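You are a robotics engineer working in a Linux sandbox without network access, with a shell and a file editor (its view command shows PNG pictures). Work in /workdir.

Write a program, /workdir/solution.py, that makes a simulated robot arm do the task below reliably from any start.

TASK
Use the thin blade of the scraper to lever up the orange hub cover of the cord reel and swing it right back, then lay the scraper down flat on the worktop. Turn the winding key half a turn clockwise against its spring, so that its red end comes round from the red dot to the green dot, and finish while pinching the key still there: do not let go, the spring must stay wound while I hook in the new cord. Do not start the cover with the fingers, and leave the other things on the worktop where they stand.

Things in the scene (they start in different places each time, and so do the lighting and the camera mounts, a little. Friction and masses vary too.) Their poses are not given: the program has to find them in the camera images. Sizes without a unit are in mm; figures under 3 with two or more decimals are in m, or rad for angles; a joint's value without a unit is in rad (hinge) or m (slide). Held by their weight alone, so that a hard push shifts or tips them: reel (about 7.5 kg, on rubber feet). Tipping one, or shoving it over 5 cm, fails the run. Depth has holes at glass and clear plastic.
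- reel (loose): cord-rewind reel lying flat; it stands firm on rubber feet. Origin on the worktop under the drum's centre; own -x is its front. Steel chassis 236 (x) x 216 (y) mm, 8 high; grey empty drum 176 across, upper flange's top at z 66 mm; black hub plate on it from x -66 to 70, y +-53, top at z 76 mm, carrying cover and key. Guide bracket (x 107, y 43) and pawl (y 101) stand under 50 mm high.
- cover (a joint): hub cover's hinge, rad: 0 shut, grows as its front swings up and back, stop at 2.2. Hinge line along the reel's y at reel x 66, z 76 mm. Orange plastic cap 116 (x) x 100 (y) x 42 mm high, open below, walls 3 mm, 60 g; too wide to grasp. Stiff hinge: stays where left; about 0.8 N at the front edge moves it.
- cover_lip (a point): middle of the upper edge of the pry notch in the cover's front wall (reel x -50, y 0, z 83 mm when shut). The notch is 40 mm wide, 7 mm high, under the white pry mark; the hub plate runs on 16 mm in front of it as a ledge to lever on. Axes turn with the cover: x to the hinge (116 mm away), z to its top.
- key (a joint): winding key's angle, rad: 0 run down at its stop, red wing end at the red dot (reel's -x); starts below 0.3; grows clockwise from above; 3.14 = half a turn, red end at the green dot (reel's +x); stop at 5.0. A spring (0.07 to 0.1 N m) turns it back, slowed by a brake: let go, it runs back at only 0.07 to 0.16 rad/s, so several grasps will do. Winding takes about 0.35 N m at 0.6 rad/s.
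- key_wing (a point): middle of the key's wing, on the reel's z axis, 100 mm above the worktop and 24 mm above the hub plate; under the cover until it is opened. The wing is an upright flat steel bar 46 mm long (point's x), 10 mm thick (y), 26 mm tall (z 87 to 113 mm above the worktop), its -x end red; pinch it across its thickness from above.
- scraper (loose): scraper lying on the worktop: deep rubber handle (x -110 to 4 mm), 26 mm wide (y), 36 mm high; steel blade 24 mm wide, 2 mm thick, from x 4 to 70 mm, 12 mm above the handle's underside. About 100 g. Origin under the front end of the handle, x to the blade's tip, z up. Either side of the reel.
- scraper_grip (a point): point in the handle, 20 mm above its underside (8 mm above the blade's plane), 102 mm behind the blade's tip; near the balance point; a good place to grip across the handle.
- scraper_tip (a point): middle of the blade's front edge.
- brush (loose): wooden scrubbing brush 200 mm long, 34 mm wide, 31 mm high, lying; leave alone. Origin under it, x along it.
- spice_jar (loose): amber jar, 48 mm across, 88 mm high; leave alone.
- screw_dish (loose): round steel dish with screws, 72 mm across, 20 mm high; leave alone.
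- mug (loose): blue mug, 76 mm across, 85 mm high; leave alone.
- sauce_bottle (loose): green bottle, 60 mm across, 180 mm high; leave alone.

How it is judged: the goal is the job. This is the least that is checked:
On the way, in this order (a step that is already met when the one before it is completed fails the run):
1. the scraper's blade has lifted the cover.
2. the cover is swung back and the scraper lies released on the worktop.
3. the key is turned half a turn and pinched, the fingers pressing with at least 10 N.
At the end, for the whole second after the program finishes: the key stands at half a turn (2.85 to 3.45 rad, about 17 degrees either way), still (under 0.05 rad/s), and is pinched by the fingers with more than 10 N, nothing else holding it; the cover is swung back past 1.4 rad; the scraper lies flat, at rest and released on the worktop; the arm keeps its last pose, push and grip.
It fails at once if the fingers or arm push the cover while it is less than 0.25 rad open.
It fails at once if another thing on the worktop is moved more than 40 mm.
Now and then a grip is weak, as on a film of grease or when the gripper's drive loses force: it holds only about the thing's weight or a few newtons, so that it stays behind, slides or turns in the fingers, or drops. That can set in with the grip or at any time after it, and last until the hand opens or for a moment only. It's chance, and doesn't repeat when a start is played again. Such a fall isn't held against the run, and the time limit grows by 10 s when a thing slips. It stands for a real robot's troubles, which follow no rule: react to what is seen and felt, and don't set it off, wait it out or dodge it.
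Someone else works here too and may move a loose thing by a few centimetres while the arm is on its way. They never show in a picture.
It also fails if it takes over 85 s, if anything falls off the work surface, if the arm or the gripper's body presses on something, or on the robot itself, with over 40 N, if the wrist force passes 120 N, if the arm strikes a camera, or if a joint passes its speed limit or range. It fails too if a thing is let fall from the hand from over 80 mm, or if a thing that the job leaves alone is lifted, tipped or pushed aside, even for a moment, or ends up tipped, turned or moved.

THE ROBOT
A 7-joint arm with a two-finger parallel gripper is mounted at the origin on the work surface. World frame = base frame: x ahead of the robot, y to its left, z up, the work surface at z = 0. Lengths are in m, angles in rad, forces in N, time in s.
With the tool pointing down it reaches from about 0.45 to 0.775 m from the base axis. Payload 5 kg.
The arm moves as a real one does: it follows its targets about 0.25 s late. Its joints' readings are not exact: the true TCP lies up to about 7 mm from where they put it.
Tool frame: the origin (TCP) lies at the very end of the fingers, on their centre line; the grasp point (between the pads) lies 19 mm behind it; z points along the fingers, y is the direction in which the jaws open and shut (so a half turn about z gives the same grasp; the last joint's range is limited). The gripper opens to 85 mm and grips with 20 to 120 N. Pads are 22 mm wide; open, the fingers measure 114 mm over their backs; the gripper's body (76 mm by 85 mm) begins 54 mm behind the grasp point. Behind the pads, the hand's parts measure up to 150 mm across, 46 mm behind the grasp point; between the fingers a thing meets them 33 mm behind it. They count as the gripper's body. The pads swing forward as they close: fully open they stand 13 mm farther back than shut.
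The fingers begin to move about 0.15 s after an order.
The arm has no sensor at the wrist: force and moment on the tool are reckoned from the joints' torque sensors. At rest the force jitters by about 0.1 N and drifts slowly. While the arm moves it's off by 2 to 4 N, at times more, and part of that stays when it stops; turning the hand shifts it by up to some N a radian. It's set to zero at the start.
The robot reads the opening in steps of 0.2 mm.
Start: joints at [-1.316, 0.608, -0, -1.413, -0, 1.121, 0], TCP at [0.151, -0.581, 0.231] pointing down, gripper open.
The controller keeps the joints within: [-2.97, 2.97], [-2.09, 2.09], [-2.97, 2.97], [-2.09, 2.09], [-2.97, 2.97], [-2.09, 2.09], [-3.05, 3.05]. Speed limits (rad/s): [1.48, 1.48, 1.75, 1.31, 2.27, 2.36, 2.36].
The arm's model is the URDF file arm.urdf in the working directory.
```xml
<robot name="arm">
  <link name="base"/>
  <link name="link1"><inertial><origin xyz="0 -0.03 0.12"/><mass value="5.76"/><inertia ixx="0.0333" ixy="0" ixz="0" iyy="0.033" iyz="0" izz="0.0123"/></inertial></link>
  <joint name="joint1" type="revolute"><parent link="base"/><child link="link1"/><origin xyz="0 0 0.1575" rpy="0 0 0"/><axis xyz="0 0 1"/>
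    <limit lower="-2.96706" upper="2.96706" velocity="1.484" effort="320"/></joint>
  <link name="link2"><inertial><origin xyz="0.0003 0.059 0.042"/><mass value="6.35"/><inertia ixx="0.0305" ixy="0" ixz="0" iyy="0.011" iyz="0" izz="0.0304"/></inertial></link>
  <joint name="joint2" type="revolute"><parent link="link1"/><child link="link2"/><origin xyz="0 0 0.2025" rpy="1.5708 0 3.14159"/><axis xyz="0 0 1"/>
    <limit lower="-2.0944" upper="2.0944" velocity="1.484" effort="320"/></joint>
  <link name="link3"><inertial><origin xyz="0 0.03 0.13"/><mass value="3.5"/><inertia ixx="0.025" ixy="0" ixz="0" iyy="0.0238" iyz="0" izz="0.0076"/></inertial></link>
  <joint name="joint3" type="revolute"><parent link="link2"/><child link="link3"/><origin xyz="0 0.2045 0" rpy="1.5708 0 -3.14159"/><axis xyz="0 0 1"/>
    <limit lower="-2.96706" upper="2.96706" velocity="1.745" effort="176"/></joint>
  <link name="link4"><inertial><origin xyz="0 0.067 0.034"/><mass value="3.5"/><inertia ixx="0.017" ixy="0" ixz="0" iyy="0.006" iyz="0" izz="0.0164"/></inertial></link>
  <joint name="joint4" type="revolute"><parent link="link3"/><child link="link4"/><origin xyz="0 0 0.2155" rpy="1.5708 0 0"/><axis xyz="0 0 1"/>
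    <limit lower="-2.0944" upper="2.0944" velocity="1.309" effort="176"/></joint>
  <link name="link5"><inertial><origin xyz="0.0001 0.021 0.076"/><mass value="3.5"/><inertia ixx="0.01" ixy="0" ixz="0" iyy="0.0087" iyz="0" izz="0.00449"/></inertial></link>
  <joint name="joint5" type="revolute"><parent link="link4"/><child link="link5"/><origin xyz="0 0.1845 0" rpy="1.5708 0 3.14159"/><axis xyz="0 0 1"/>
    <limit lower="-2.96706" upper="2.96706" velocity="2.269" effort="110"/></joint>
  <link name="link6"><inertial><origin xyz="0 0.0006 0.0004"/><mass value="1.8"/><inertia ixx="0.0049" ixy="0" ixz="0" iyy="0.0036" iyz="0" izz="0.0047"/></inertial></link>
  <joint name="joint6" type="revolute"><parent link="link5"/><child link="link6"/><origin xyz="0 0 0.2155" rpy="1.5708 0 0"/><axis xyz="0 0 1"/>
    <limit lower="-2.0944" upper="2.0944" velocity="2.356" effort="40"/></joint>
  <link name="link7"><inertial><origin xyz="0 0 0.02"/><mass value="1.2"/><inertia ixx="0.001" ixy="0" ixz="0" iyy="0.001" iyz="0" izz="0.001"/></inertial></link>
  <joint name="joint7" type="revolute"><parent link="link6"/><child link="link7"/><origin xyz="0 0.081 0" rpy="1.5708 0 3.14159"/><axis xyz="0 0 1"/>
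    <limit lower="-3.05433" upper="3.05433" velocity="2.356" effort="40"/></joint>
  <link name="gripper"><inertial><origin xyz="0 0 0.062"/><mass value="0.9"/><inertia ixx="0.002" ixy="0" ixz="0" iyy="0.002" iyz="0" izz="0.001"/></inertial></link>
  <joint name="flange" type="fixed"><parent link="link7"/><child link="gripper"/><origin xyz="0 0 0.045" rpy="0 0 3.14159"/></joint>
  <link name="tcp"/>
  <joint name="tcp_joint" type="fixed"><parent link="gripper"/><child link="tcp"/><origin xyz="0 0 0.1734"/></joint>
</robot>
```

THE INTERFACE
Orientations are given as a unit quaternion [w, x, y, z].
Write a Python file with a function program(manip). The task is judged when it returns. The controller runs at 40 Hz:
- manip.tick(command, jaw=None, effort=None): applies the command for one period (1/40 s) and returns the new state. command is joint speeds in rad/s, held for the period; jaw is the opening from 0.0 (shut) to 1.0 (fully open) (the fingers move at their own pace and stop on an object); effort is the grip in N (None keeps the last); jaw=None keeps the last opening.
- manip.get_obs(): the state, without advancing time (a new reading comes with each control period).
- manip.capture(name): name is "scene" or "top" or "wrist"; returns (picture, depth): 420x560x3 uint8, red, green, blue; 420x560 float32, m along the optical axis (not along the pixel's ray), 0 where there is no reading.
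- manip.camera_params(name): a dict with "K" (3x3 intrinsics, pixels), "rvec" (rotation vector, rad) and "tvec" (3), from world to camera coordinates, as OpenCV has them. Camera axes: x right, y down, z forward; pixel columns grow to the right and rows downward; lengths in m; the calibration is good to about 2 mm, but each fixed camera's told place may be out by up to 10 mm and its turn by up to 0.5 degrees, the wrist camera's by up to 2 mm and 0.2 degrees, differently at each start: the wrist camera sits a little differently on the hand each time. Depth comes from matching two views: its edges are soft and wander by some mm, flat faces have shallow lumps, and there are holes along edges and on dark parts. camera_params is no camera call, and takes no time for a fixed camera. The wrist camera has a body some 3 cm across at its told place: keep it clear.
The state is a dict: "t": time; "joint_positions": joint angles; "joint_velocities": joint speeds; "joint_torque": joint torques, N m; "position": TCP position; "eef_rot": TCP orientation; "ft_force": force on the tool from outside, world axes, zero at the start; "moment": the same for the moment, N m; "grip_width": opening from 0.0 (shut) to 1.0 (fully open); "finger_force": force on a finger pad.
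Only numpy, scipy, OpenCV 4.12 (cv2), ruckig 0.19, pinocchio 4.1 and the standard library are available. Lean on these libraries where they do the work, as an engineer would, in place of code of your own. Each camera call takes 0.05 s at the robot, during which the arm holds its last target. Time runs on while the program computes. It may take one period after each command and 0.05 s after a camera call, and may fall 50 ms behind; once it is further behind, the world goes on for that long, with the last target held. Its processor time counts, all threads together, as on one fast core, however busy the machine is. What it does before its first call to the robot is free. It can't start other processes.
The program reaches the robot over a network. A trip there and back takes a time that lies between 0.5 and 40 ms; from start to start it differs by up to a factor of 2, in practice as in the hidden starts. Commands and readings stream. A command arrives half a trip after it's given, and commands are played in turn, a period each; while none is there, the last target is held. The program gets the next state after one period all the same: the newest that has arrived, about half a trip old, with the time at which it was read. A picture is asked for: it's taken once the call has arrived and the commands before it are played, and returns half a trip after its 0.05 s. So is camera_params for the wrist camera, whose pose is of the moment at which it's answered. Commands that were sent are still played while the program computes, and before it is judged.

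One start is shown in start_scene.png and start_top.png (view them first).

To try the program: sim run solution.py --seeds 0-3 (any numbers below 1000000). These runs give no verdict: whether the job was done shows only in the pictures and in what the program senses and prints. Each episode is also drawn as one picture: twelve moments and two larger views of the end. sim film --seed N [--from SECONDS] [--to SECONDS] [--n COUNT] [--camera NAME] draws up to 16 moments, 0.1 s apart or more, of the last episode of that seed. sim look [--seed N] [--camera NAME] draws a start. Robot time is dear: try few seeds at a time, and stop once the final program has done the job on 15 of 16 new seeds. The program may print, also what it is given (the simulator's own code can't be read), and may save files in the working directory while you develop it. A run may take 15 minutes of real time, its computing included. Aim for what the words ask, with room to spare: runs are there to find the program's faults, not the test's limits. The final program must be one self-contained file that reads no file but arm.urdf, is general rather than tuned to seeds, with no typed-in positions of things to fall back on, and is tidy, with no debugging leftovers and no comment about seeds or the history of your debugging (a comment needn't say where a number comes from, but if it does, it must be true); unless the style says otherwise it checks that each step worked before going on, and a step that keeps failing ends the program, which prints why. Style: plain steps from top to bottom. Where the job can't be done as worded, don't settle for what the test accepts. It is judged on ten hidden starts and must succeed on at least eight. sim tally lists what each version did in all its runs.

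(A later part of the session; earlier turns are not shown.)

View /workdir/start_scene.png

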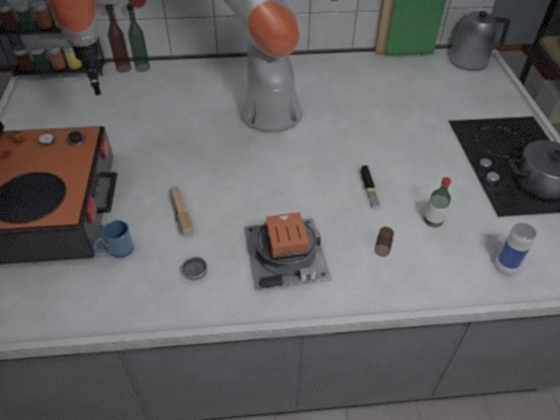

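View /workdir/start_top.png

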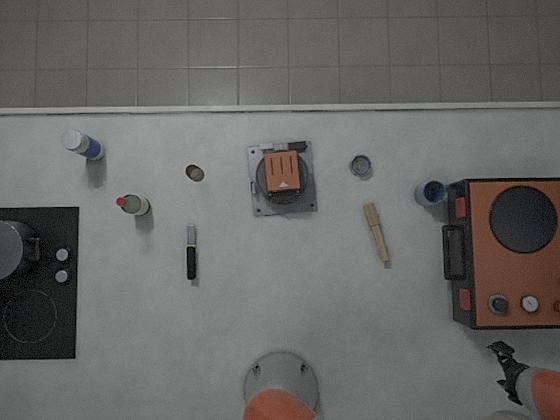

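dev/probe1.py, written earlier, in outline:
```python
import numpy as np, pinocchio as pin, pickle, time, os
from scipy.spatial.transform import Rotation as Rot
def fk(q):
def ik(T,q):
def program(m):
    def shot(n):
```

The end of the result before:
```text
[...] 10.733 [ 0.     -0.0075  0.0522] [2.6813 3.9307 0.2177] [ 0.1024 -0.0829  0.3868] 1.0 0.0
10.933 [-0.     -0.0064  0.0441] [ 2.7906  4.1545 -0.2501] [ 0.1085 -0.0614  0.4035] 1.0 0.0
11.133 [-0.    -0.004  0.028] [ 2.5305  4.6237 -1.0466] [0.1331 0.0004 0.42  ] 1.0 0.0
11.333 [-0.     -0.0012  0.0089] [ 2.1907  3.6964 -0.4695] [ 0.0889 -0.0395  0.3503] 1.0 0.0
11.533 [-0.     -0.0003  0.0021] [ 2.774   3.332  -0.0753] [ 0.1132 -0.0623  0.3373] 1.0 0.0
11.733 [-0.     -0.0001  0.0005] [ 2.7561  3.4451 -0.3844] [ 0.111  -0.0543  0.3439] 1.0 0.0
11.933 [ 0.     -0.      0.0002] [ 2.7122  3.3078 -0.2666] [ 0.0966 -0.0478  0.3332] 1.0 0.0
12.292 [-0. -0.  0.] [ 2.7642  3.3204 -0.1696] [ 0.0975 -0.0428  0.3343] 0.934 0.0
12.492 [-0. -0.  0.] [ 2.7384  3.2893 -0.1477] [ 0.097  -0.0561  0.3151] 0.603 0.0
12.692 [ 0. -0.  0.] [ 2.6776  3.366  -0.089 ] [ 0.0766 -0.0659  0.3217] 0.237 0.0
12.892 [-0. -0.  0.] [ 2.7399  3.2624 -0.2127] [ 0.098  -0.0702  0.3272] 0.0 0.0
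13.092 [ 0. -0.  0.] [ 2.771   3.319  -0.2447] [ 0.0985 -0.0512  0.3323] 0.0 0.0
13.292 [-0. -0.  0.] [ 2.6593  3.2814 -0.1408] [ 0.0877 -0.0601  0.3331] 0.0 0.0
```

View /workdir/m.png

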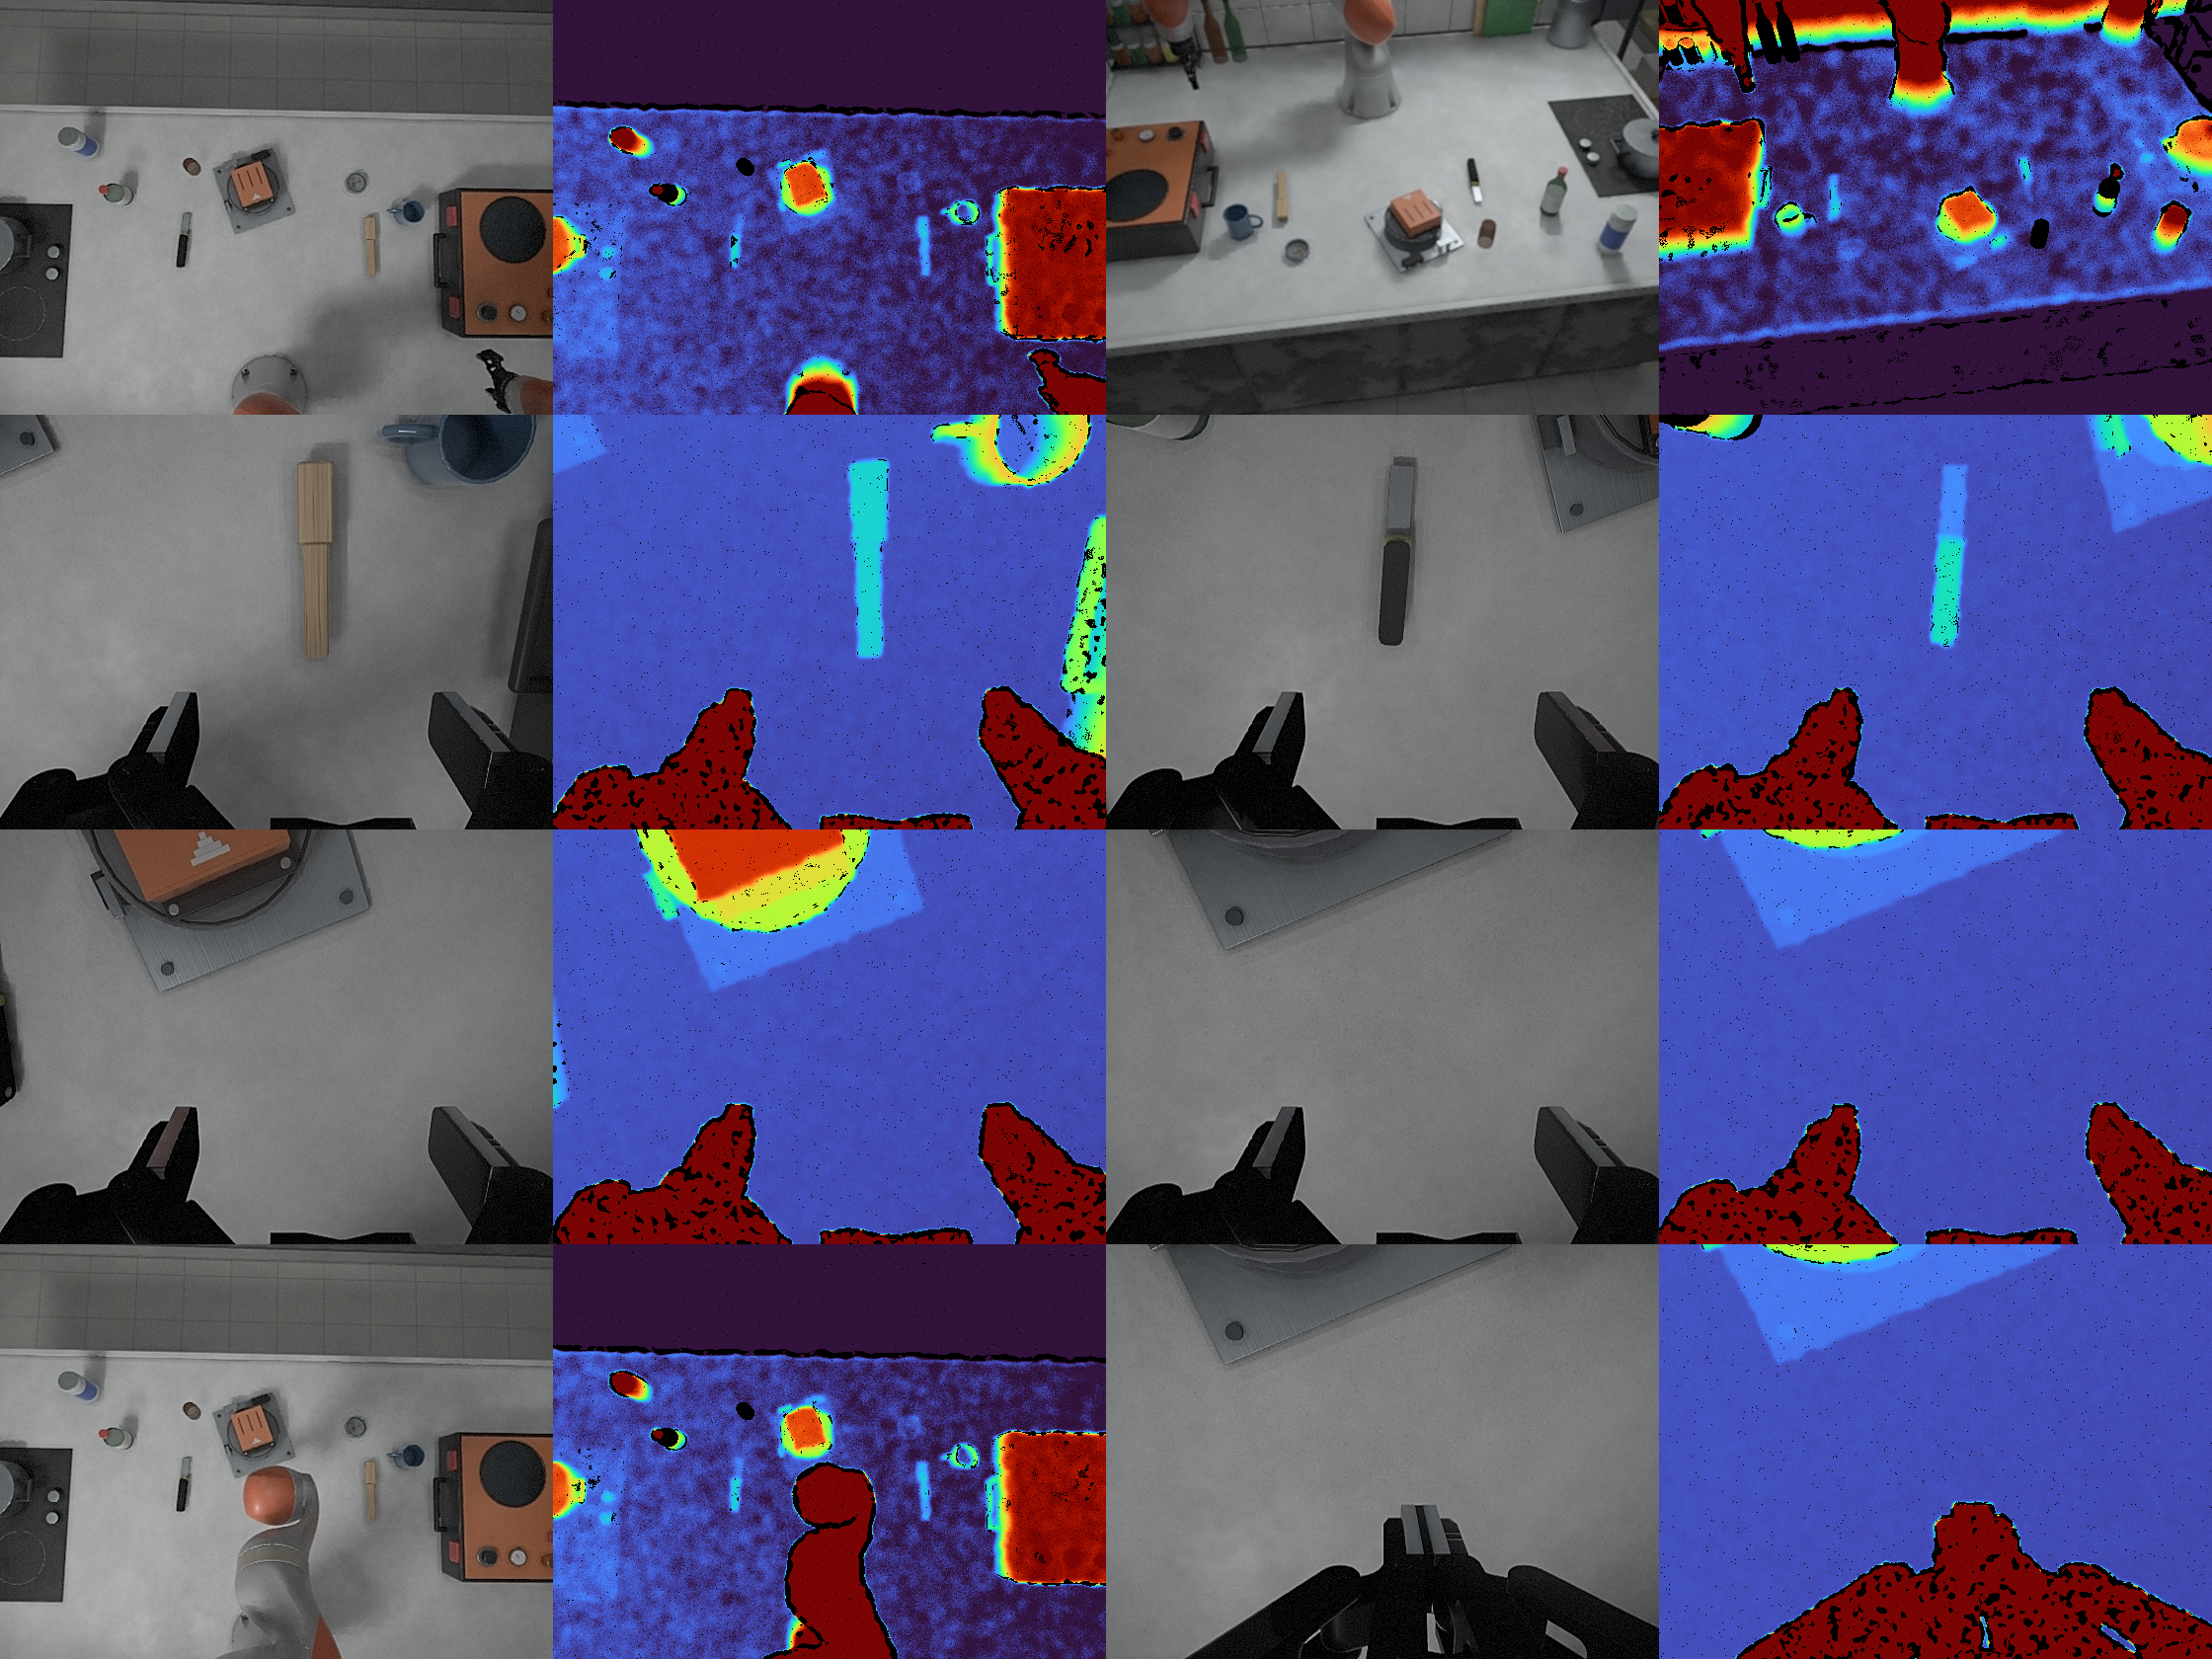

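```bash
cd /workdir; cat > dev/v2.py <<'E'
import pickle,glob,cv2,numpy as np,sys
sys.path.insert(0,'dev')
from probe1 import fk,ik,Rot
np.set_printoptions(precision=4,suppress=True,linewidth=150)
shots,log=pickle.load(open(glob.glob('data/p1*')[0],'rb'))
def cloud(s):
    n,p,i,d,o=s
    R=cv2.Rodrigues(np.array(p['rvec']))[0]; T=np.eye(4);T[:3,:3]=R.T;T[:3,3]=-R.T@np.array(p['tvec']).ravel()
    v,u=np.mgrid[:420,:560];K=np.array(p['K'])
    return np.dstack([(u-K[0,2])/K[0,0]*d,(v-K[1,2])/K[1,1]*d,d])@T[:3,:3].T+T[:3,3],cv2.cvtColor(i,cv2.COLOR_RGB2HSV)
P,H=cloud(shots[0])
for n,(u,v) in dict(cover=(252,186),stove=(485,290),stovecorner=(475,330),scr=(185,255),mug=(418,214),brush=(375,240),table=(300,300),dish=(360,185),jar=(194,168),bottle=(107,192)).items(): print(n,P[v,u],H[v,u])
P,H=cloud(shots[4]); 
for v in range(35,245,5):
    u=int(300-(v-45)*11/185); print(v,P[v,u],H[v,u])
P,H=cloud(shots[5]); 
for v in range(0,130,3): print(v,P[v,240],H[v,240])
a=cv2.resize(shots[4][2][20:260,220:380,::-1],None,fx=4,fy=4,interpolation=cv2.INTER_CUBIC);b=cv2.resize(shots[5][2][0:240,80:380,::-1],None,fx=4,fy=4,interpolation=cv2.INTER_CUBIC)
c=cv2.resize(shots[0][2][130:290,160:320,::-1],None,fx=6,fy=6,interpolation=cv2.INTER_CUBIC)
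cv2.imwrite('m.png',np.clip(np.hstack([a,b,c])*1.6,0,255).astype('u1'))
T=np.diag([1.,-1,-1,1]);T[:3,3]=[.68,0,.09]
for q3 in(0,.3,.6): print(ik(T,np.array([0,.8,q3,-1.2,0,1.1,0.])))
E
python dev/v2.py
```

View /workdir/m.png

```text
cover [0.6645 0.0842 0.1153] [ 10 121 146]
stove [ 0.3601 -0.6184  0.1362] [  9 143  96]
stovecorner [ 0.243  -0.585   0.1353] [  9 132 104]
scr [0.449  0.2977 0.0425] [60  7 35]
mug [ 0.5959 -0.4685  0.0035] [106 173  28]
brush [ 0.506  -0.3162  0.0291] [ 17  75 132]
table [ 0.3054 -0.0748 -0.0079] [ 75   3 146]
dish [ 0.692  -0.2743 -0.0024] [23 11 93]
jar [0.4813 0.0073 1.338 ] [10 48 96]
bottle [0.6302 0.4987 0.1786] [  0 119 131]
35 [0.5975 0.2957 0.0033] [105   4 115]
40 [0.5931 0.2955 0.002 ] [105   4 117]
45 [0.5886 0.2955 0.0018] [105   7  75]
50 [0.5836 0.2967 0.0087] [105   8  62]
55 [0.5787 0.297  0.0169] [102  14  89]
60 [0.5743 0.2968 0.0147] [102  14  88]
65 [0.5697 0.2978 0.0171] [102  14  92]
70 [0.5652 0.2977 0.0164] [102  14  94]
75 [0.5606 0.2976 0.0161] [102  14  93]
80 [0.556  0.2985 0.0164] [102  13  96]
85 [0.5514 0.2985 0.0173] [102  13  96]
90 [0.5467 0.2984 0.0158] [102  13  97]
95 [0.542  0.2983 0.015 ] [102  14  91]
100 [0.5373 0.2992 0.0156] [102  13 102]
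105 [0.5326 0.2992 0.017 ] [102  13  95]
110 [0.5277 0.299  0.0155] [108  13  95]
115 [0.5229 0.3    0.0163] [100  13  59]
120 [0.518  0.2999 0.0163] [45  9 55]
125 [0.5145 0.3004 0.0289] [28 64 56]
130 [0.5107 0.3016 0.0366] [30  6 44]
135 [0.5061 0.3016 0.0379] [ 0  0 38]
140 [0.5015 0.3015 0.0389] [90  6 45]
145 [0.4969 0.3015 0.04  ] [90  7 36]
150 [0.4921 0.3024 0.0397] [90  6 46]
155 [0.4871 0.3023 0.0392] [90  7 39]
160 [0.4822 0.3023 0.0392] [ 0  0 41]
165 [0.4774 0.3032 0.0395] [ 0  0 36]
170 [0.4726 0.3032 0.04  ] [120   6  46]
175 [0.4675 0.3031 0.0397] [ 0  0 35]
180 [0.4624 0.304  0.0396] [90  6 43]
185 [0.4571 0.3039 0.0387] [90  7 37]
190 [0.4522 0.3039 0.0392] [90  6 40]
195 [0.4469 0.3038 0.0387] [90  6 45]
200 [0.4414 0.3047 0.0378] [90  5 47]
205 [0.4368 0.3047 0.04  ] [ 0  0 42]
210 [0.4309 0.3046 0.0381] [ 0  0 43]
215 [0.4251 0.3055 0.0366] [ 0  0 44]
220 [0.4202 0.3055 0.0379] [90  6 46]
225 [0.4151 0.3055 0.0389] [90  7 37]
230 [0.4088 0.3054 0.0367] [90  7 36]
235 [0.3942 0.3058 0.0141] [105   4 122]
240 [0.3839 0.3055 0.0034] [ 90   2 126]
0 [0.6435 0.0403 0.1207] [ 10 135 117]
3 [0.6415 0.0401 0.1227] [ 10 137 117]
6 [0.6401 0.0403 0.1209] [ 10 145 111]
9 [0.6384 0.0404 0.121 ] [ 10 145 111]
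12 [0.6368 0.0404 0.121 ] [ 10 144 110]
15 [0.635  0.0404 0.1214] [  9 140 113]
18 [0.6334 0.0405 0.1211] [ 10 148 107]
21 [0.6317 0.0406 0.1205] [  9 146 108]
24 [0.63   0.0406 0.1209] [  9 135 117]
27 [0.6282 0.0407 0.121 ] [  9 148 107]
30 [0.6265 0.0407 0.1215] [  9 135 115]
33 [0.625  0.0409 0.1189] [  9 134 101]
36 [0.624  0.0417 0.1106] [  9 116  90]
39 [0.6236 0.0432 0.0942] [ 8 82 87]
42 [0.6226 0.0443 0.0824] [  8 128  24]
45 [0.6208 0.0446 0.0795] [ 7 51 45]
48 [0.6187 0.0447 0.08  ] [ 8 62 33]
51 [0.6167 0.0447 0.0799] [ 5 38 40]
54 [0.6146 0.0448 0.0797] [ 5 29 52]
57 [0.6125 0.0448 0.08  ] [ 6 32 40]
60 [0.6105 0.045  0.0788] [ 6 28 45]
63 [0.6085 0.0452 0.0772] [ 0 16 48]
66 [0.6065 0.0458 0.0711] [ 0 11 45]
69 [0.6044 0.046  0.0691] [150   5  54]
72 [0.6022 0.0461 0.0697] [120   8  63]
75 [0.6001 0.0461 0.0701] [105   9  59]
78 [0.5979 0.0462 0.0697] [120   7  72]
81 [0.5957 0.0462 0.0699] [120  11  71]
84 [0.5935 0.0463 0.0693] [110  11  72]
87 [0.5912 0.0464 0.0695] [120   3  76]
90 [0.5891 0.0463 0.0712] [120   5  51]
93 [0.5868 0.0465 0.0696] [110  10  79]
96 [0.5841 0.0475 0.0597] [105  14  73]
99 [0.5799 0.0511 0.0214] [102  14  94]
102 [0.5767 0.0521 0.0111] [102  14  88]
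105 [0.574  0.0521 0.0115] [105  17  89]
108 [0.5713 0.0522 0.0113] [102  13  98]
111 [0.5686 0.0523 0.0117] [102  13  99]
114 [0.5658 0.0524 0.0107] [105  15 100]
117 [0.5632 0.0524 0.0123] [102  13 100]
120 [0.5604 0.0525 0.0112] [105  16  93]
123 [0.5576 0.0526 0.0108] [100  13 115]
126 [0.5549 0.0527 0.0114] [105  15 103]
129 [0.5522 0.0527 0.0121] [100  15 102]
[ 0.      0.9522  0.     -1.1836 -0.      1.0058  0.    ]
[-0.1617  0.9723  0.3    -1.1836 -0.2895  1.0262  0.164 ]
[-0.3126  1.0339  0.6    -1.1836 -0.5795  1.0888  0.3185]
```

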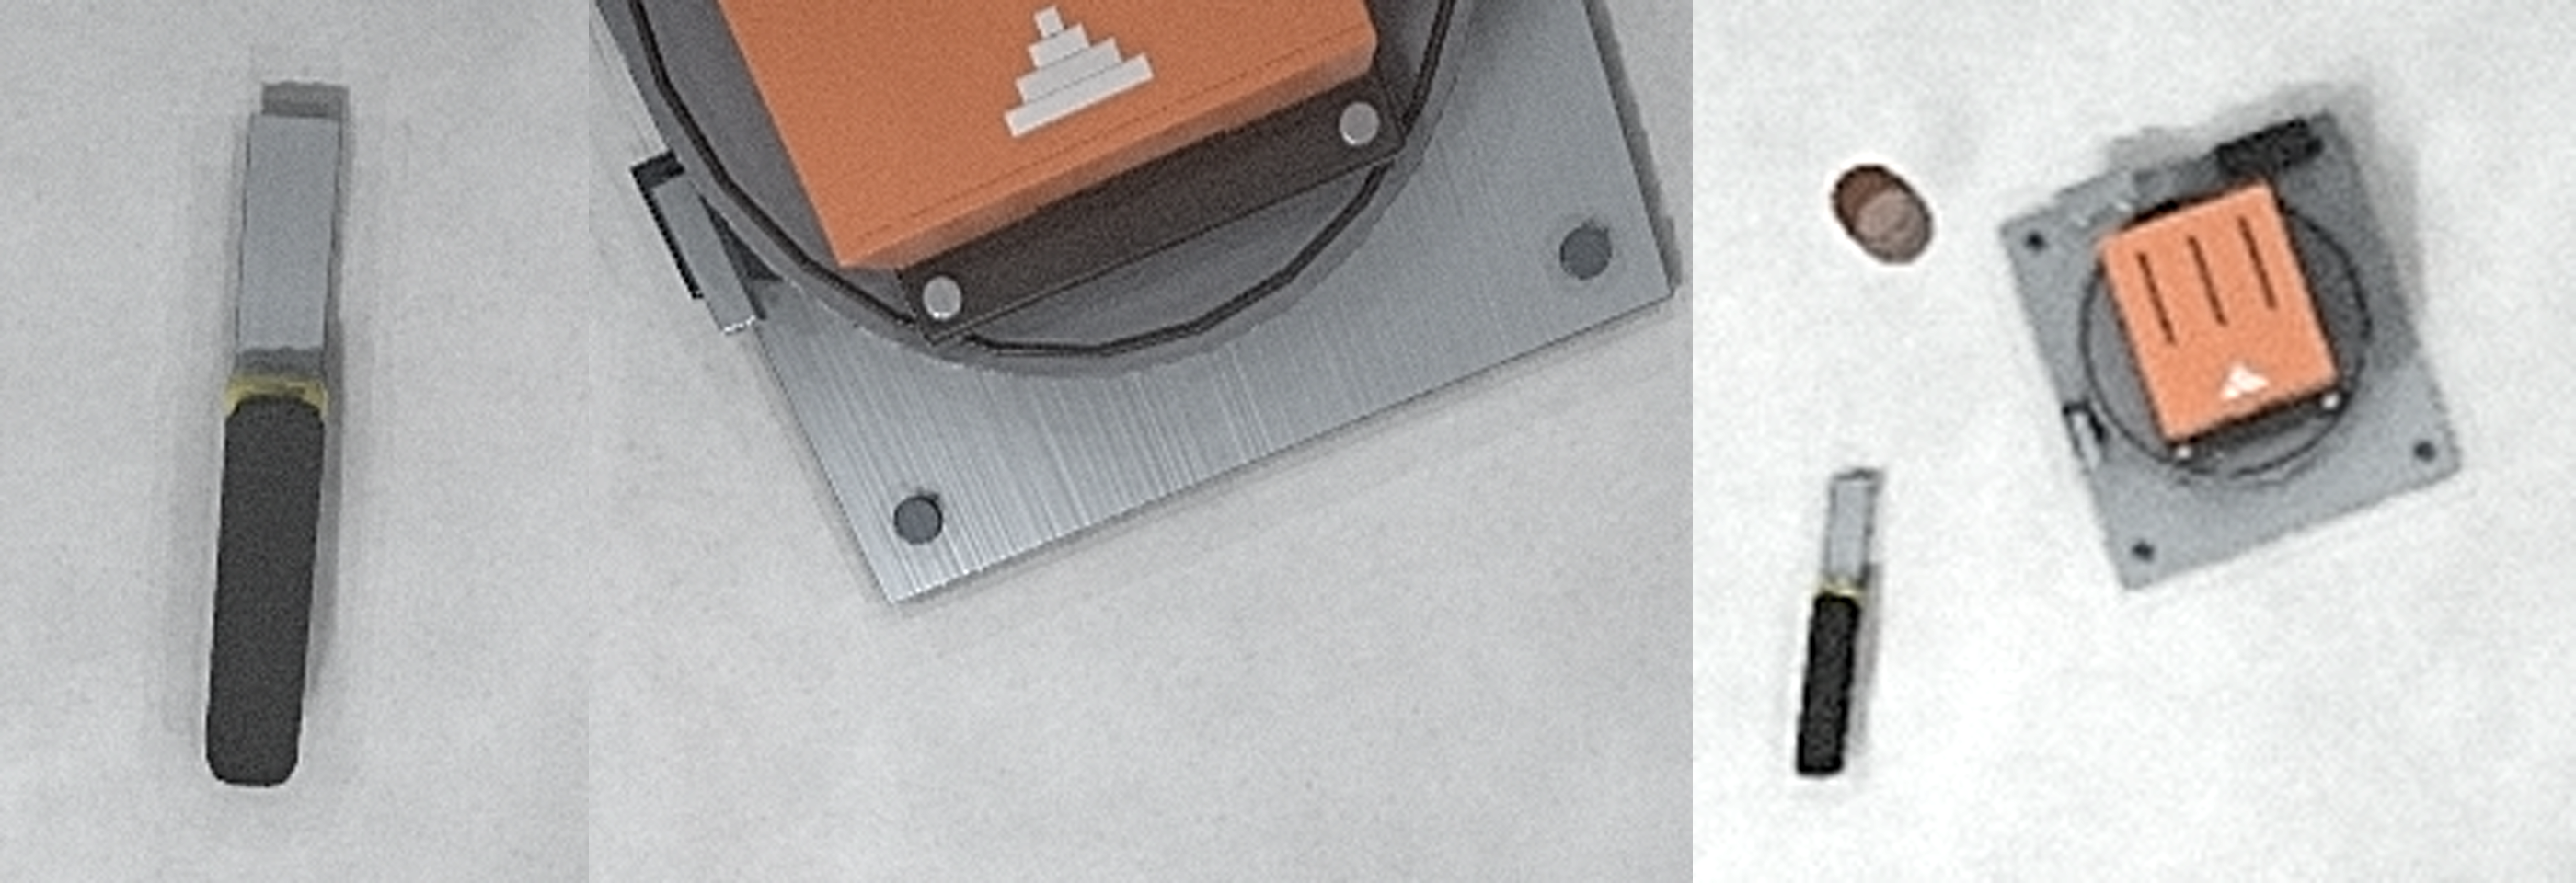

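```bash
cd /workdir; cat > solution.py <<'E'
"""Pry the cord reel's hub cover open with the scraper, then wind the key half a turn and hold it.

Poses are 4x4 matrices in the robot's base frame; lengths in m, angles in rad, forces in N.
"""
import cv2
import numpy as np
import pinocchio as pin
import ruckig
from scipy.spatial.transform import Rotation, Slerp


class Failed(Exception):
    """A step did not work."""


def frame(x=0.0, y=0.0, z=0.0, yaw=0.0, pitch=0.0):
    pose = np.eye(4)
    pose[:3, :3] = Rotation.from_euler("ZY", [yaw, pitch]).as_matrix()
    pose[:3, 3] = x, y, z
    return pose


def local(pose, points):
    return (points - pose[:3, 3]) @ pose[:3, :3]


def yaw_of(pose):
    return np.arctan2(pose[1, 0], pose[0, 0])


def wrap(angle):
    return (angle + np.pi) % (2 * np.pi) - np.pi


inv = np.linalg.inv
DT = 1 / 40
JOINT_RANGE = np.array([2.97, 2.09, 2.97, 2.09, 2.97, 2.09, 3.05]) - 0.015
JOINT_SPEED = 0.75 * np.array([1.48, 1.48, 1.75, 1.31, 2.27, 2.36, 2.36])
JAW_SPAN = 0.085
DOWN = np.diag([1.0, -1.0, -1.0, 1.0])
TIP = frame(0.070, 0, 0.013)
GRASP = frame(-0.028, 0, 0.008, pitch=-0.10) @ DOWN
PLATE_Z, COVER_Z, WING_Z = 0.076, 0.118, 0.113
HINGE = frame(0.066, 0, PLATE_Z)
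COVER_OPEN = 2.17

MODEL = pin.buildModelFromUrdf("arm.urdf")
DATA = MODEL.createData()
TCP = MODEL.getFrameId("tcp")


def fk(q):
    pin.framesForwardKinematics(MODEL, DATA, q)
    return DATA.oMf[TCP].homogeneous.copy()


def ik(pose, seed):
    q, free = seed.copy(), [0, 1, 3, 4, 5, 6]
    for _ in range(40):
        now = fk(q)
        error = np.r_[pose[:3, 3] - now[:3, 3], pin.log3(pose[:3, :3] @ now[:3, :3].T)]
        if np.abs(error).max() < 1e-5:
            return q
        jacobian = pin.computeFrameJacobian(MODEL, DATA, q, TCP, pin.LOCAL_WORLD_ALIGNED)
        step = np.linalg.solve(jacobian[:, free], error)
        q[free] += step / max(1.0, np.abs(step).max() / 0.3)
    raise Failed(f"cannot reach {pose[:3, 3].round(3)}")


def posture(pose, elbow=0.0):
    bearing = np.arctan2(pose[1, 3], pose[0, 3])
    q = ik(pose, np.array([bearing, 0.7, elbow, -1.4, 0, 1.0, wrap(bearing - yaw_of(pose))]))
    q[6] = wrap(q[6])
    return q


def profile(start, goal, speed, acceleration):
    order = ruckig.InputParameter(len(start))
    order.current_position, order.target_position = list(start), list(goal)
    order.max_velocity, order.max_acceleration = list(speed), list(acceleration)
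    order.max_jerk = [10 * a for a in acceleration]
    trajectory = ruckig.Trajectory(len(start))
    ruckig.Ruckig(len(start)).calculate(order, trajectory)
    for t in np.arange(DT, trajectory.duration + DT, DT):
        yield np.array(trajectory.at_time(min(t, trajectory.duration))[0])


class Arm:
    def __init__(self, manip):
        self.manip = manip
        self.state = manip.get_obs()
        self.target = np.array(self.state["joint_positions"])

    @property
    def pose(self):
        return fk(self.target)

    @property
    def force(self):
        return np.array(self.state["ft_force"])

    @property
    def opening(self):
        return self.state["grip_width"] * JAW_SPAN

    def step(self, q):
        if np.any(np.abs(q) > JOINT_RANGE):
            raise Failed(f"a joint would leave its range: {q.round(2)}")
        while True:
            speed = (q - self.target) / DT
            excess = max(1.0, np.abs(speed / JOINT_SPEED).max() / 1.05)
            self.state = self.manip.tick(speed / excess)
            self.target = self.target + speed / excess * DT
            if excess == 1.0:
                return

    def wait(self, seconds):
        for _ in range(round(seconds / DT)):
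            self.step(self.target)

    def settle(self):
        for _ in range(40):
            self.step(self.target)
            if np.abs(self.state["joint_positions"] - self.target).max() < 0.0008:
                return

    def jaws(self, opening, effort=None):
        self.state = self.manip.tick(np.zeros(7), jaw=opening / JAW_SPAN, effort=effort)

    def jaws_done(self):
        self.wait(0.25)
        for _ in range(15):
            before = self.opening
            self.wait(0.1)
            if abs(self.opening - before) < 0.0005:
                return

    def swing_to(self, q):
        for target in profile(self.target, q, JOINT_SPEED, 2.5 * JOINT_SPEED):
            self.step(target)

    def follow(self, path, seconds, max_force=25.0):
        rest = self.force
        for (s,) in profile([0.0], [1.0], [1 / seconds], [1 / seconds / 0.3]):
            self.step(ik(path(min(s, 1.0)), self.target))
            if np.linalg.norm(self.force - rest) > max_force:
                self.swing_to(np.array(self.state["joint_positions"]))
                return False
        return True

    def line_to(self, goal, speed=0.3, max_force=25.0):
        start = self.pose
        turn = Slerp([0, 1], Rotation.from_matrix([start[:3, :3], goal[:3, :3]]))

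        def path(s):
            pose = (1 - s) * start + s * goal
            pose[:3, :3] = turn(np.clip(s, 0, 1)).as_matrix()
            return pose

        angle = np.linalg.norm(pin.log3(start[:3, :3].T @ goal[:3, :3]))
        seconds = max(np.linalg.norm(goal[:3, 3] - start[:3, 3]) / speed, angle / 1.2, 0.1)
        return self.follow(path, seconds, max_force)

    def rise_to(self, height):
        self.line_to(frame(z=max(0.0, height - self.pose[2, 3])) @ self.pose)


class View:
    def __init__(self, manip, name):
        params = manip.camera_params(name)
        picture, depth = manip.capture(name)
        k = np.array(params["K"], np.float32)
        rotation = cv2.Rodrigues(np.array(params["rvec"], float))[0]
        self.eye = -rotation.T @ np.ravel(params["tvec"])
        v, u = np.mgrid[:depth.shape[0], :depth.shape[1]].astype(np.float32)
        self.rays = np.dstack([(u - k[0, 2]) / k[0, 0], (v - k[1, 2]) / k[1, 1], np.ones_like(u)]) @ rotation.astype(np.float32)
        self.points = self.rays * depth[..., None] + self.eye.astype(np.float32)
        self.valid = depth > 0
        self.z = np.where(self.valid, self.points[..., 2], np.nan)
        self.hue, self.saturation, self.value = cv2.split(cv2.cvtColor(cv2.blur(picture, (3, 3)), cv2.COLOR_RGB2HSV))
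        self.orange = (self.hue > 4) & (self.hue < 17) & (self.saturation > 90)

    def on_plane(self, mask, z):
        rays = self.rays[mask]
        return self.eye + rays * ((z - self.eye[2]) / rays[:, 2:])

    def worktop(self):
        z = self.z[::3, ::3]
        flat = np.abs(z) < 0.015
        counts, edges = np.histogram(z[flat], 30, (-0.015, 0.015))
        near = np.abs(z - edges[np.convolve(counts, np.ones(3), "same").argmax()]) < 0.004
        return float(np.median(z[near])), float(np.median(self.value[::3, ::3][near]))


def blobs(mask, min_area):
    count, labels, stats, _ = cv2.connectedComponentsWithStats(mask.astype(np.uint8))
    return [labels == i for i in range(1, count) if stats[i, cv2.CC_STAT_AREA] >= min_area]


def rectangle(points):
    centre, (a, b), angle = cv2.minAreaRect((points[:, :2] * 1000).astype(np.float32))
    return np.array(centre) / 1000, max(a, b) / 1000, min(a, b) / 1000, np.radians(angle + 90 * (a < b))


def nearest_turn(angle, reference, period):
    return wrap(angle + period * np.round((reference - angle) / period))


def look(arm):
    arm.settle()
    return View(arm.manip, "wrist")


def spot_reel(top):
    for blob in blobs(top.orange & (np.abs(top.z - COVER_Z) < 0.03), 300):
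        centre, length, width, angle = rectangle(top.points[blob & (top.z > np.median(top.z[blob]) - 0.012)])
        if 0.10 < length < 0.14 and 0.085 < width < 0.125:
            inside = cv2.fillConvexPoly(np.zeros(blob.shape, np.uint8), cv2.convexHull(cv2.findNonZero(blob.astype(np.uint8))), 1)
            mark = (cv2.erode(inside, np.ones((5, 5))) > 0) & (top.saturation < 70) & (top.value > np.median(top.value[blob]))
            if mark.sum() > 5:
                dx, dy = centre - top.on_plane(mark, COVER_Z).mean(0)[:2]
                return frame(*centre, yaw=nearest_turn(angle, np.arctan2(dy, dx), np.pi / 2)) @ frame(-0.008)
    raise Failed("the reel's cover is not in the top picture")


def spot_scraper(top):
    _, bright = top.worktop()
    for blob in blobs(top.value < 0.45 * bright, 120):
        if blob.sum() < 700 and (blob & top.valid).sum() > 20 and 0.01 < np.nanmedian(top.z[blob]) < 0.06:
            centre, length, width, angle = rectangle(top.on_plane(blob, 0.03))
            if 0.095 < length < 0.135 and 0.015 < width < 0.045 and 0.35 < np.linalg.norm(centre) < 0.8:
                return frame(*centre, yaw=nearest_turn(angle, np.arctan2(centre[1], centre[0]), np.pi)) @ frame(0.055)
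    raise Failed("the scraper is not in the top picture")


def measure_scraper(view):
    floor, bright = view.worktop()
    height = view.z - floor
    for blob in blobs((np.abs(height - 0.034) < 0.008) & (view.value < 0.6 * bright), 800):
        centre, length, width, angle = rectangle(view.points[blob])
        if 0.10 < length < 0.125 and 0.018 < width < 0.034:
            x, y, _ = local(frame(*centre, yaw=angle), view.points[np.abs(height - 0.013) < 0.004]).T
            blade = (np.abs(y) < 0.012) & (np.abs(x) > 0.07) & (np.abs(x) < 0.125)
            if blade.sum() > 100:
                print("scraper", centre, length, width, angle, floor)
                return frame(*centre, floor, angle + np.pi * (np.median(x[blade]) < 0)) @ frame(0.053)
    raise Failed("the scraper is not in the wrist picture")


def measure_blade(view, hand):
    """The blade's tip in the tool frame."""
    nominal = inv(GRASP) @ TIP
    p = local(hand @ nominal, view.points[view.valid & ~view.orange])
    p = p[(np.abs(p[:, 1]) < 0.02) & (p[:, 0] > -0.055) & (p[:, 0] < 0.03) & (np.abs(p[:, 2]) < 0.012)]
    if len(p) < 1000:
        raise Failed("no blade in the hand")
    keep = np.abs(p[:, 2] - np.median(p[:, 2])) < 0.004
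    for _ in range(3):
        slope, z = np.polyfit(p[keep, 0], p[keep, 2], 1)
        keep = np.abs(p[:, 2] - z - slope * p[:, 0]) < 0.0015
    x = np.percentile(p[keep, 0], 99.8)
    y = np.percentile(p[keep, 1], [1, 99]).mean()
    print("blade", x, y, z, slope, keep.sum(), np.percentile(p[keep, 1], [1, 99]))
    return nominal @ frame(x, y, z + slope * x, pitch=-np.arctan(slope))


def measure_reel(view, guess):
    near = view.orange & (np.abs(view.z - COVER_Z) < 0.015)
    if near.sum() < 2000:
        raise Failed("the cover is not in the wrist picture")
    z = np.median(view.z[near])
    face = cv2.morphologyEx((near & (np.abs(view.z - z) < 0.004)).astype(np.uint8), cv2.MORPH_OPEN, np.ones((3, 3))) > 0
    points = view.on_plane(face, z)
    yaw = nearest_turn(rectangle(points)[3], yaw_of(guess), np.pi / 2)
    (front, right, _), (back, left, _) = np.percentile(local(frame(yaw=yaw), points), [0.2, 99.8], axis=0)
    print("cover", back - front, left - right, yaw, z)
    if abs(left - right - 0.100) > 0.008:
        raise Failed("the cover is not seen across its whole width")
    return frame(yaw=yaw) @ frame(front + 0.050, (left + right) / 2, z - COVER_Z)


def ledge_error(view, reel):
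    x, y, z = local(reel, view.points[view.valid]).T
    ledge = (np.abs(x + 0.058) < 0.004) & (np.abs(np.abs(y) - 0.027) < 0.008) & (np.abs(z - PLATE_Z) < 0.006)
    print("ledge", ledge.sum(), np.median(z[ledge]) - PLATE_Z)
    if ledge.sum() < 200:
        raise Failed("the ledge is not where it was seen")
    return np.median(z[ledge]) - PLATE_Z


def cover_angle(view, reel):
    p = local(reel @ HINGE, view.points[view.valid & view.orange][::10])
    p = p[(np.abs(p[:, 1]) < 0.042) & (np.hypot(p[:, 0], p[:, 2]) < 0.13)]
    angles = np.arange(0, 2.4, 0.01)[:, None]
    x = p[:, 0] * np.cos(angles) - p[:, 2] * np.sin(angles)
    z = p[:, 0] * np.sin(angles) + p[:, 2] * np.cos(angles)
    on_lid = (np.abs(z - 0.0405) < 0.004) & (x < 0) & (x > -0.118)
    on_front = (np.abs(x + 0.1145) < 0.004) & (z > 0) & (z < 0.044)
    votes = (on_lid | on_front).sum(1)
    if votes.max() < 30:
        raise Failed("the cover is not in the picture")
    return float(np.median(angles[votes > 0.95 * votes.max()]))


def measure_key(view, reel):
    x, y, z = np.moveaxis(local(reel, view.points), 2, 0)
    for blob in blobs(view.valid & (np.hypot(x, y) < 0.07) & (np.abs(z - WING_Z) < 0.006), 300):
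        top = np.median(view.z[blob])
        centre, length, width, angle = rectangle(view.points[blob & (view.z > top - 0.002)])
        print("wing", centre, length, width, angle, top)
        if 0.038 < length < 0.054 and width < 0.016:
            red = blob & ((view.hue < 5) | (view.hue > 170)) & (view.saturation > 100)
            if red.sum() > 20:
                dx, dy = centre - view.points[red].mean(0)[:2]
                return frame(*centre, top, nearest_turn(angle, np.arctan2(dy, dx), np.pi))
    raise Failed("the key is not in the wrist picture")


def prying_tip(angle):
    nose_up = np.interp(angle, [0, 0.15, 0.6, 1.2, 2.2], [0, 0.14, 0.14, 0, -0.10])
    slant = min(angle + nose_up, 1.2)
    depth = np.interp(angle, [0.4, 1.2], [0.010, 0.0343])
    tip = HINGE @ frame(pitch=angle) @ frame(-0.113 + depth * np.cos(slant), 0, 0.007 + depth * np.sin(slant))
    return frame(*tip[:3, 3], pitch=-nose_up)


def program(manip):
    arm = Arm(manip)
    top = View(manip, "top")
    reel, scraper = spot_reel(top), spot_scraper(top)
    arm.jaws(0.06, 80)
    arm.rise_to(0.26)
    arm.swing_to(posture(frame(z=0.2) @ scraper @ frame(-0.03) @ GRASP))
    seen = measure_scraper(look(arm))
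    print("coarse error", (seen - scraper)[:3, 3])
    arm.line_to(frame(z=0.09) @ seen @ frame(-0.02) @ GRASP)
    look(arm)
    scraper = seen
    arm.line_to(frame(z=0.05) @ scraper @ GRASP)
    arm.line_to(scraper @ GRASP, 0.12)
    arm.settle()
    arm.jaws(0)
    arm.jaws_done()
    print("grip", arm.state["t"], arm.opening, arm.state["finger_force"])
    arm.rise_to(0.14)
    tip = measure_blade(look(arm), arm.pose)
    arm.line_to(reel @ frame(-0.015, 0, 0.155) @ inv(tip))
    view = look(arm)
    seen = measure_reel(view, reel)
    print("reel", seen[:3, 3], (seen - reel)[:3, 3], yaw_of(seen) - yaw_of(reel))
    reel = seen
    tip = measure_blade(view, arm.pose)
    arm.line_to(reel @ frame(-0.065, 0, 0.15) @ inv(tip))
    arm.line_to(reel @ frame(-0.060, 0, 0.095) @ inv(tip), 0.15)
    view = look(arm)
    tip = measure_blade(view, arm.pose)
    reel = reel @ frame(z=ledge_error(view, reel))
    print(arm.line_to(reel @ frame(-0.058, 0, 0.0805) @ inv(tip), 0.05, 8))
    arm.settle()
    print(arm.line_to(reel @ frame(-0.037, 0, 0.0805) @ inv(tip), 0.03, 8))
    arm.settle()
    for a, b in [(0, 0.4), (0.4, 1.2), (1.2, COVER_OPEN)]:
        ok = arm.follow(lambda s: reel @ prying_tip(a + s * (b - a)) @ inv(tip), (b - a) / 0.6, 12)
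        view = look(arm)
        print("swing", arm.state["t"], ok, b, cover_angle(view, reel))
    arm.line_to(reel @ frame(-0.04, 0, 0.04) @ prying_tip(COVER_OPEN) @ inv(tip), 0.15)
    print("cover", cover_angle(look(arm), reel))
    arm.line_to(frame(z=0.14) @ scraper @ GRASP)
    tip = measure_blade(look(arm), arm.pose)
    arm.line_to(frame(z=0.015) @ scraper @ TIP @ inv(tip), 0.2)
    print(arm.line_to(scraper @ TIP @ inv(tip), 0.04, 10))
    arm.settle()
    arm.jaws(0.06)
    arm.jaws_done()
    arm.rise_to(0.2)
    measure_scraper(look(arm))
    options = [posture(reel @ frame(z=0.18, yaw=flip) @ DOWN, elbow) for elbow in (0, 0.4, -0.4) for flip in (0, np.pi)]
    arm.jaws(0.045, 60)
    arm.swing_to(next(q for q in options if -2.97 < q[6] < 2.97 - np.pi))
    key = measure_key(look(arm), reel)
    print("key", local(reel, key[:3, 3]), wrap(yaw_of(reel) - yaw_of(key)), arm.target)
    grasp = frame(*key[:3, 3] - [0, 0, 0.023], nearest_turn(yaw_of(key), yaw_of(arm.pose), np.pi))
    arm.line_to(frame(z=0.035) @ grasp @ DOWN, 0.2)
    arm.line_to(grasp @ DOWN, 0.08, 12)
    arm.settle()
    arm.jaws(0)
    arm.jaws_done()
    print("pinch", arm.state["t"], arm.opening, arm.state["finger_force"])
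    look(arm)
    turn = np.pi - wrap(yaw_of(reel) - yaw_of(key))
    print(arm.follow(lambda s: grasp @ frame(yaw=-s * turn) @ DOWN, turn / 0.7, 35))
    look(arm)
    print("end", arm.state["t"], arm.opening, arm.state["finger_force"], arm.force)
E
cat > dev/rec.py <<'E'

import pickle as _pk, time as _tm, traceback as _tb
_program = program
class _Rec:
    def __init__(s, m): s.m=m; s.log=[]; s.shots=[]; s.p={}
    def get_obs(s): return s.m.get_obs()
    def tick(s, c, jaw=None, effort=None):
        o=s.m.tick(c, jaw=jaw, effort=effort); s.log.append((np.array(c),jaw,o)); return o
    def camera_params(s,n): s.p[n]=s.m.camera_params(n); return s.p[n]
    def capture(s,n):
        i,d=s.m.capture(n); s.shots.append((n,s.p.get(n),i,d,s.m.get_obs())); return i,d
def program(m):
    np.set_printoptions(precision=4,suppress=True,linewidth=150)
    r=_Rec(m)
    try: _program(r)
    except Exception: print(_tb.format_exc())
    n=f'data/r_{int(_tm.time()*10)%10**7}.pkl'; print('saved',n, 't', m.get_obs()['t'])
    _pk.dump((r.shots,r.log),open(n,'wb'))
E
cat > dev/run.sh <<'E'
cd /workdir; cat solution.py dev/rec.py $2 > dev/run.py; sim run dev/run.py --seeds $1
E
cat > dev/util.py <<'E'
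import pickle,glob,cv2,numpy as np,sys
sys.path.insert(0,'/workdir')
import solution as S
np.set_printoptions(precision=4,suppress=True,linewidth=170)
def load(n): return pickle.load(open(n,'rb'))
class Fake:
    def __init__(s,shot): s.s=shot
    def camera_params(s,n): return s.s[1]
    def capture(s,n): return s.s[2],s.s[3]
def view(shot): return S.View(Fake(shot),shot[0])
def sheet(shots,out='m.png',cols=4,depth=True):
    t=[]
    for k,s in enumerate(shots):
        i=np.clip(s[2][...,::-1]*1.3,0,255).astype('u1').copy(); cv2.putText(i,f"{k} t={s[4]['t']:.1f}",(5,20),0,.7,(0,255,0),2); t.append(i)
        if depth:
            z=view(s).z; h=cv2.applyColorMap(np.clip((np.nan_to_num(z)+.01)/.2*255,0,255).astype('u1'),cv2.COLORMAP_TURBO);h[np.isnan(z)]=0; t.append(h)
    while len(t)%cols: t.append(t[0]*0)
    cv2.imwrite(out,np.vstack([np.hstack(t[i:i+cols]) for i in range(0,len(t),cols)]))
E
python - <<'E'
import sys;sys.path.insert(0,'dev')
from util import *
import time
shots,log=load(glob.glob('data/p1*')[0])
t=time.time();top=view(shots[0]);print(time.time()-t);r=S.spot_reel(top);print(r,S.spot_scraper(top));print(time.time()-t)
print(S.measure_scraper(view(shots[4])));print(S.measure_reel(view(shots[5]),r))
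E
```

```text
0.03993368148803711
[[ 0.9215 -0.3883  0.      0.6608]
 [ 0.3883  0.9215  0.      0.0719]
 [ 0.      0.      1.      0.    ]
 [ 0.      0.      0.      1.    ]] [[ 0.9974  0.0715  0.      0.5094]
 [-0.0715  0.9974  0.      0.2986]
 [ 0.      0.      1.      0.    ]
 [ 0.      0.      0.      1.    ]]
0.05221199989318848
scraper [0.4594 0.3037] 0.11070697784423827 0.025921871185302734 3.091448126582746 0.0032075047492980957
[[ 0.9987  0.0501  0.      0.5123]
 [-0.0501  0.9987  0.      0.3011]
 [ 0.      0.      1.      0.0032]
 [ 0.      0.      0.      1.    ]]
cover 0.03871039457942138 0.10198849311918279 0.0012785295438875188 0.121371984
[[ 1.     -0.0013  0.      0.6546]
 [ 0.0013  1.      0.      0.0613]
 [ 0.      0.      1.      0.0034]
 [ 0.      0.      0.      1.    ]]
```

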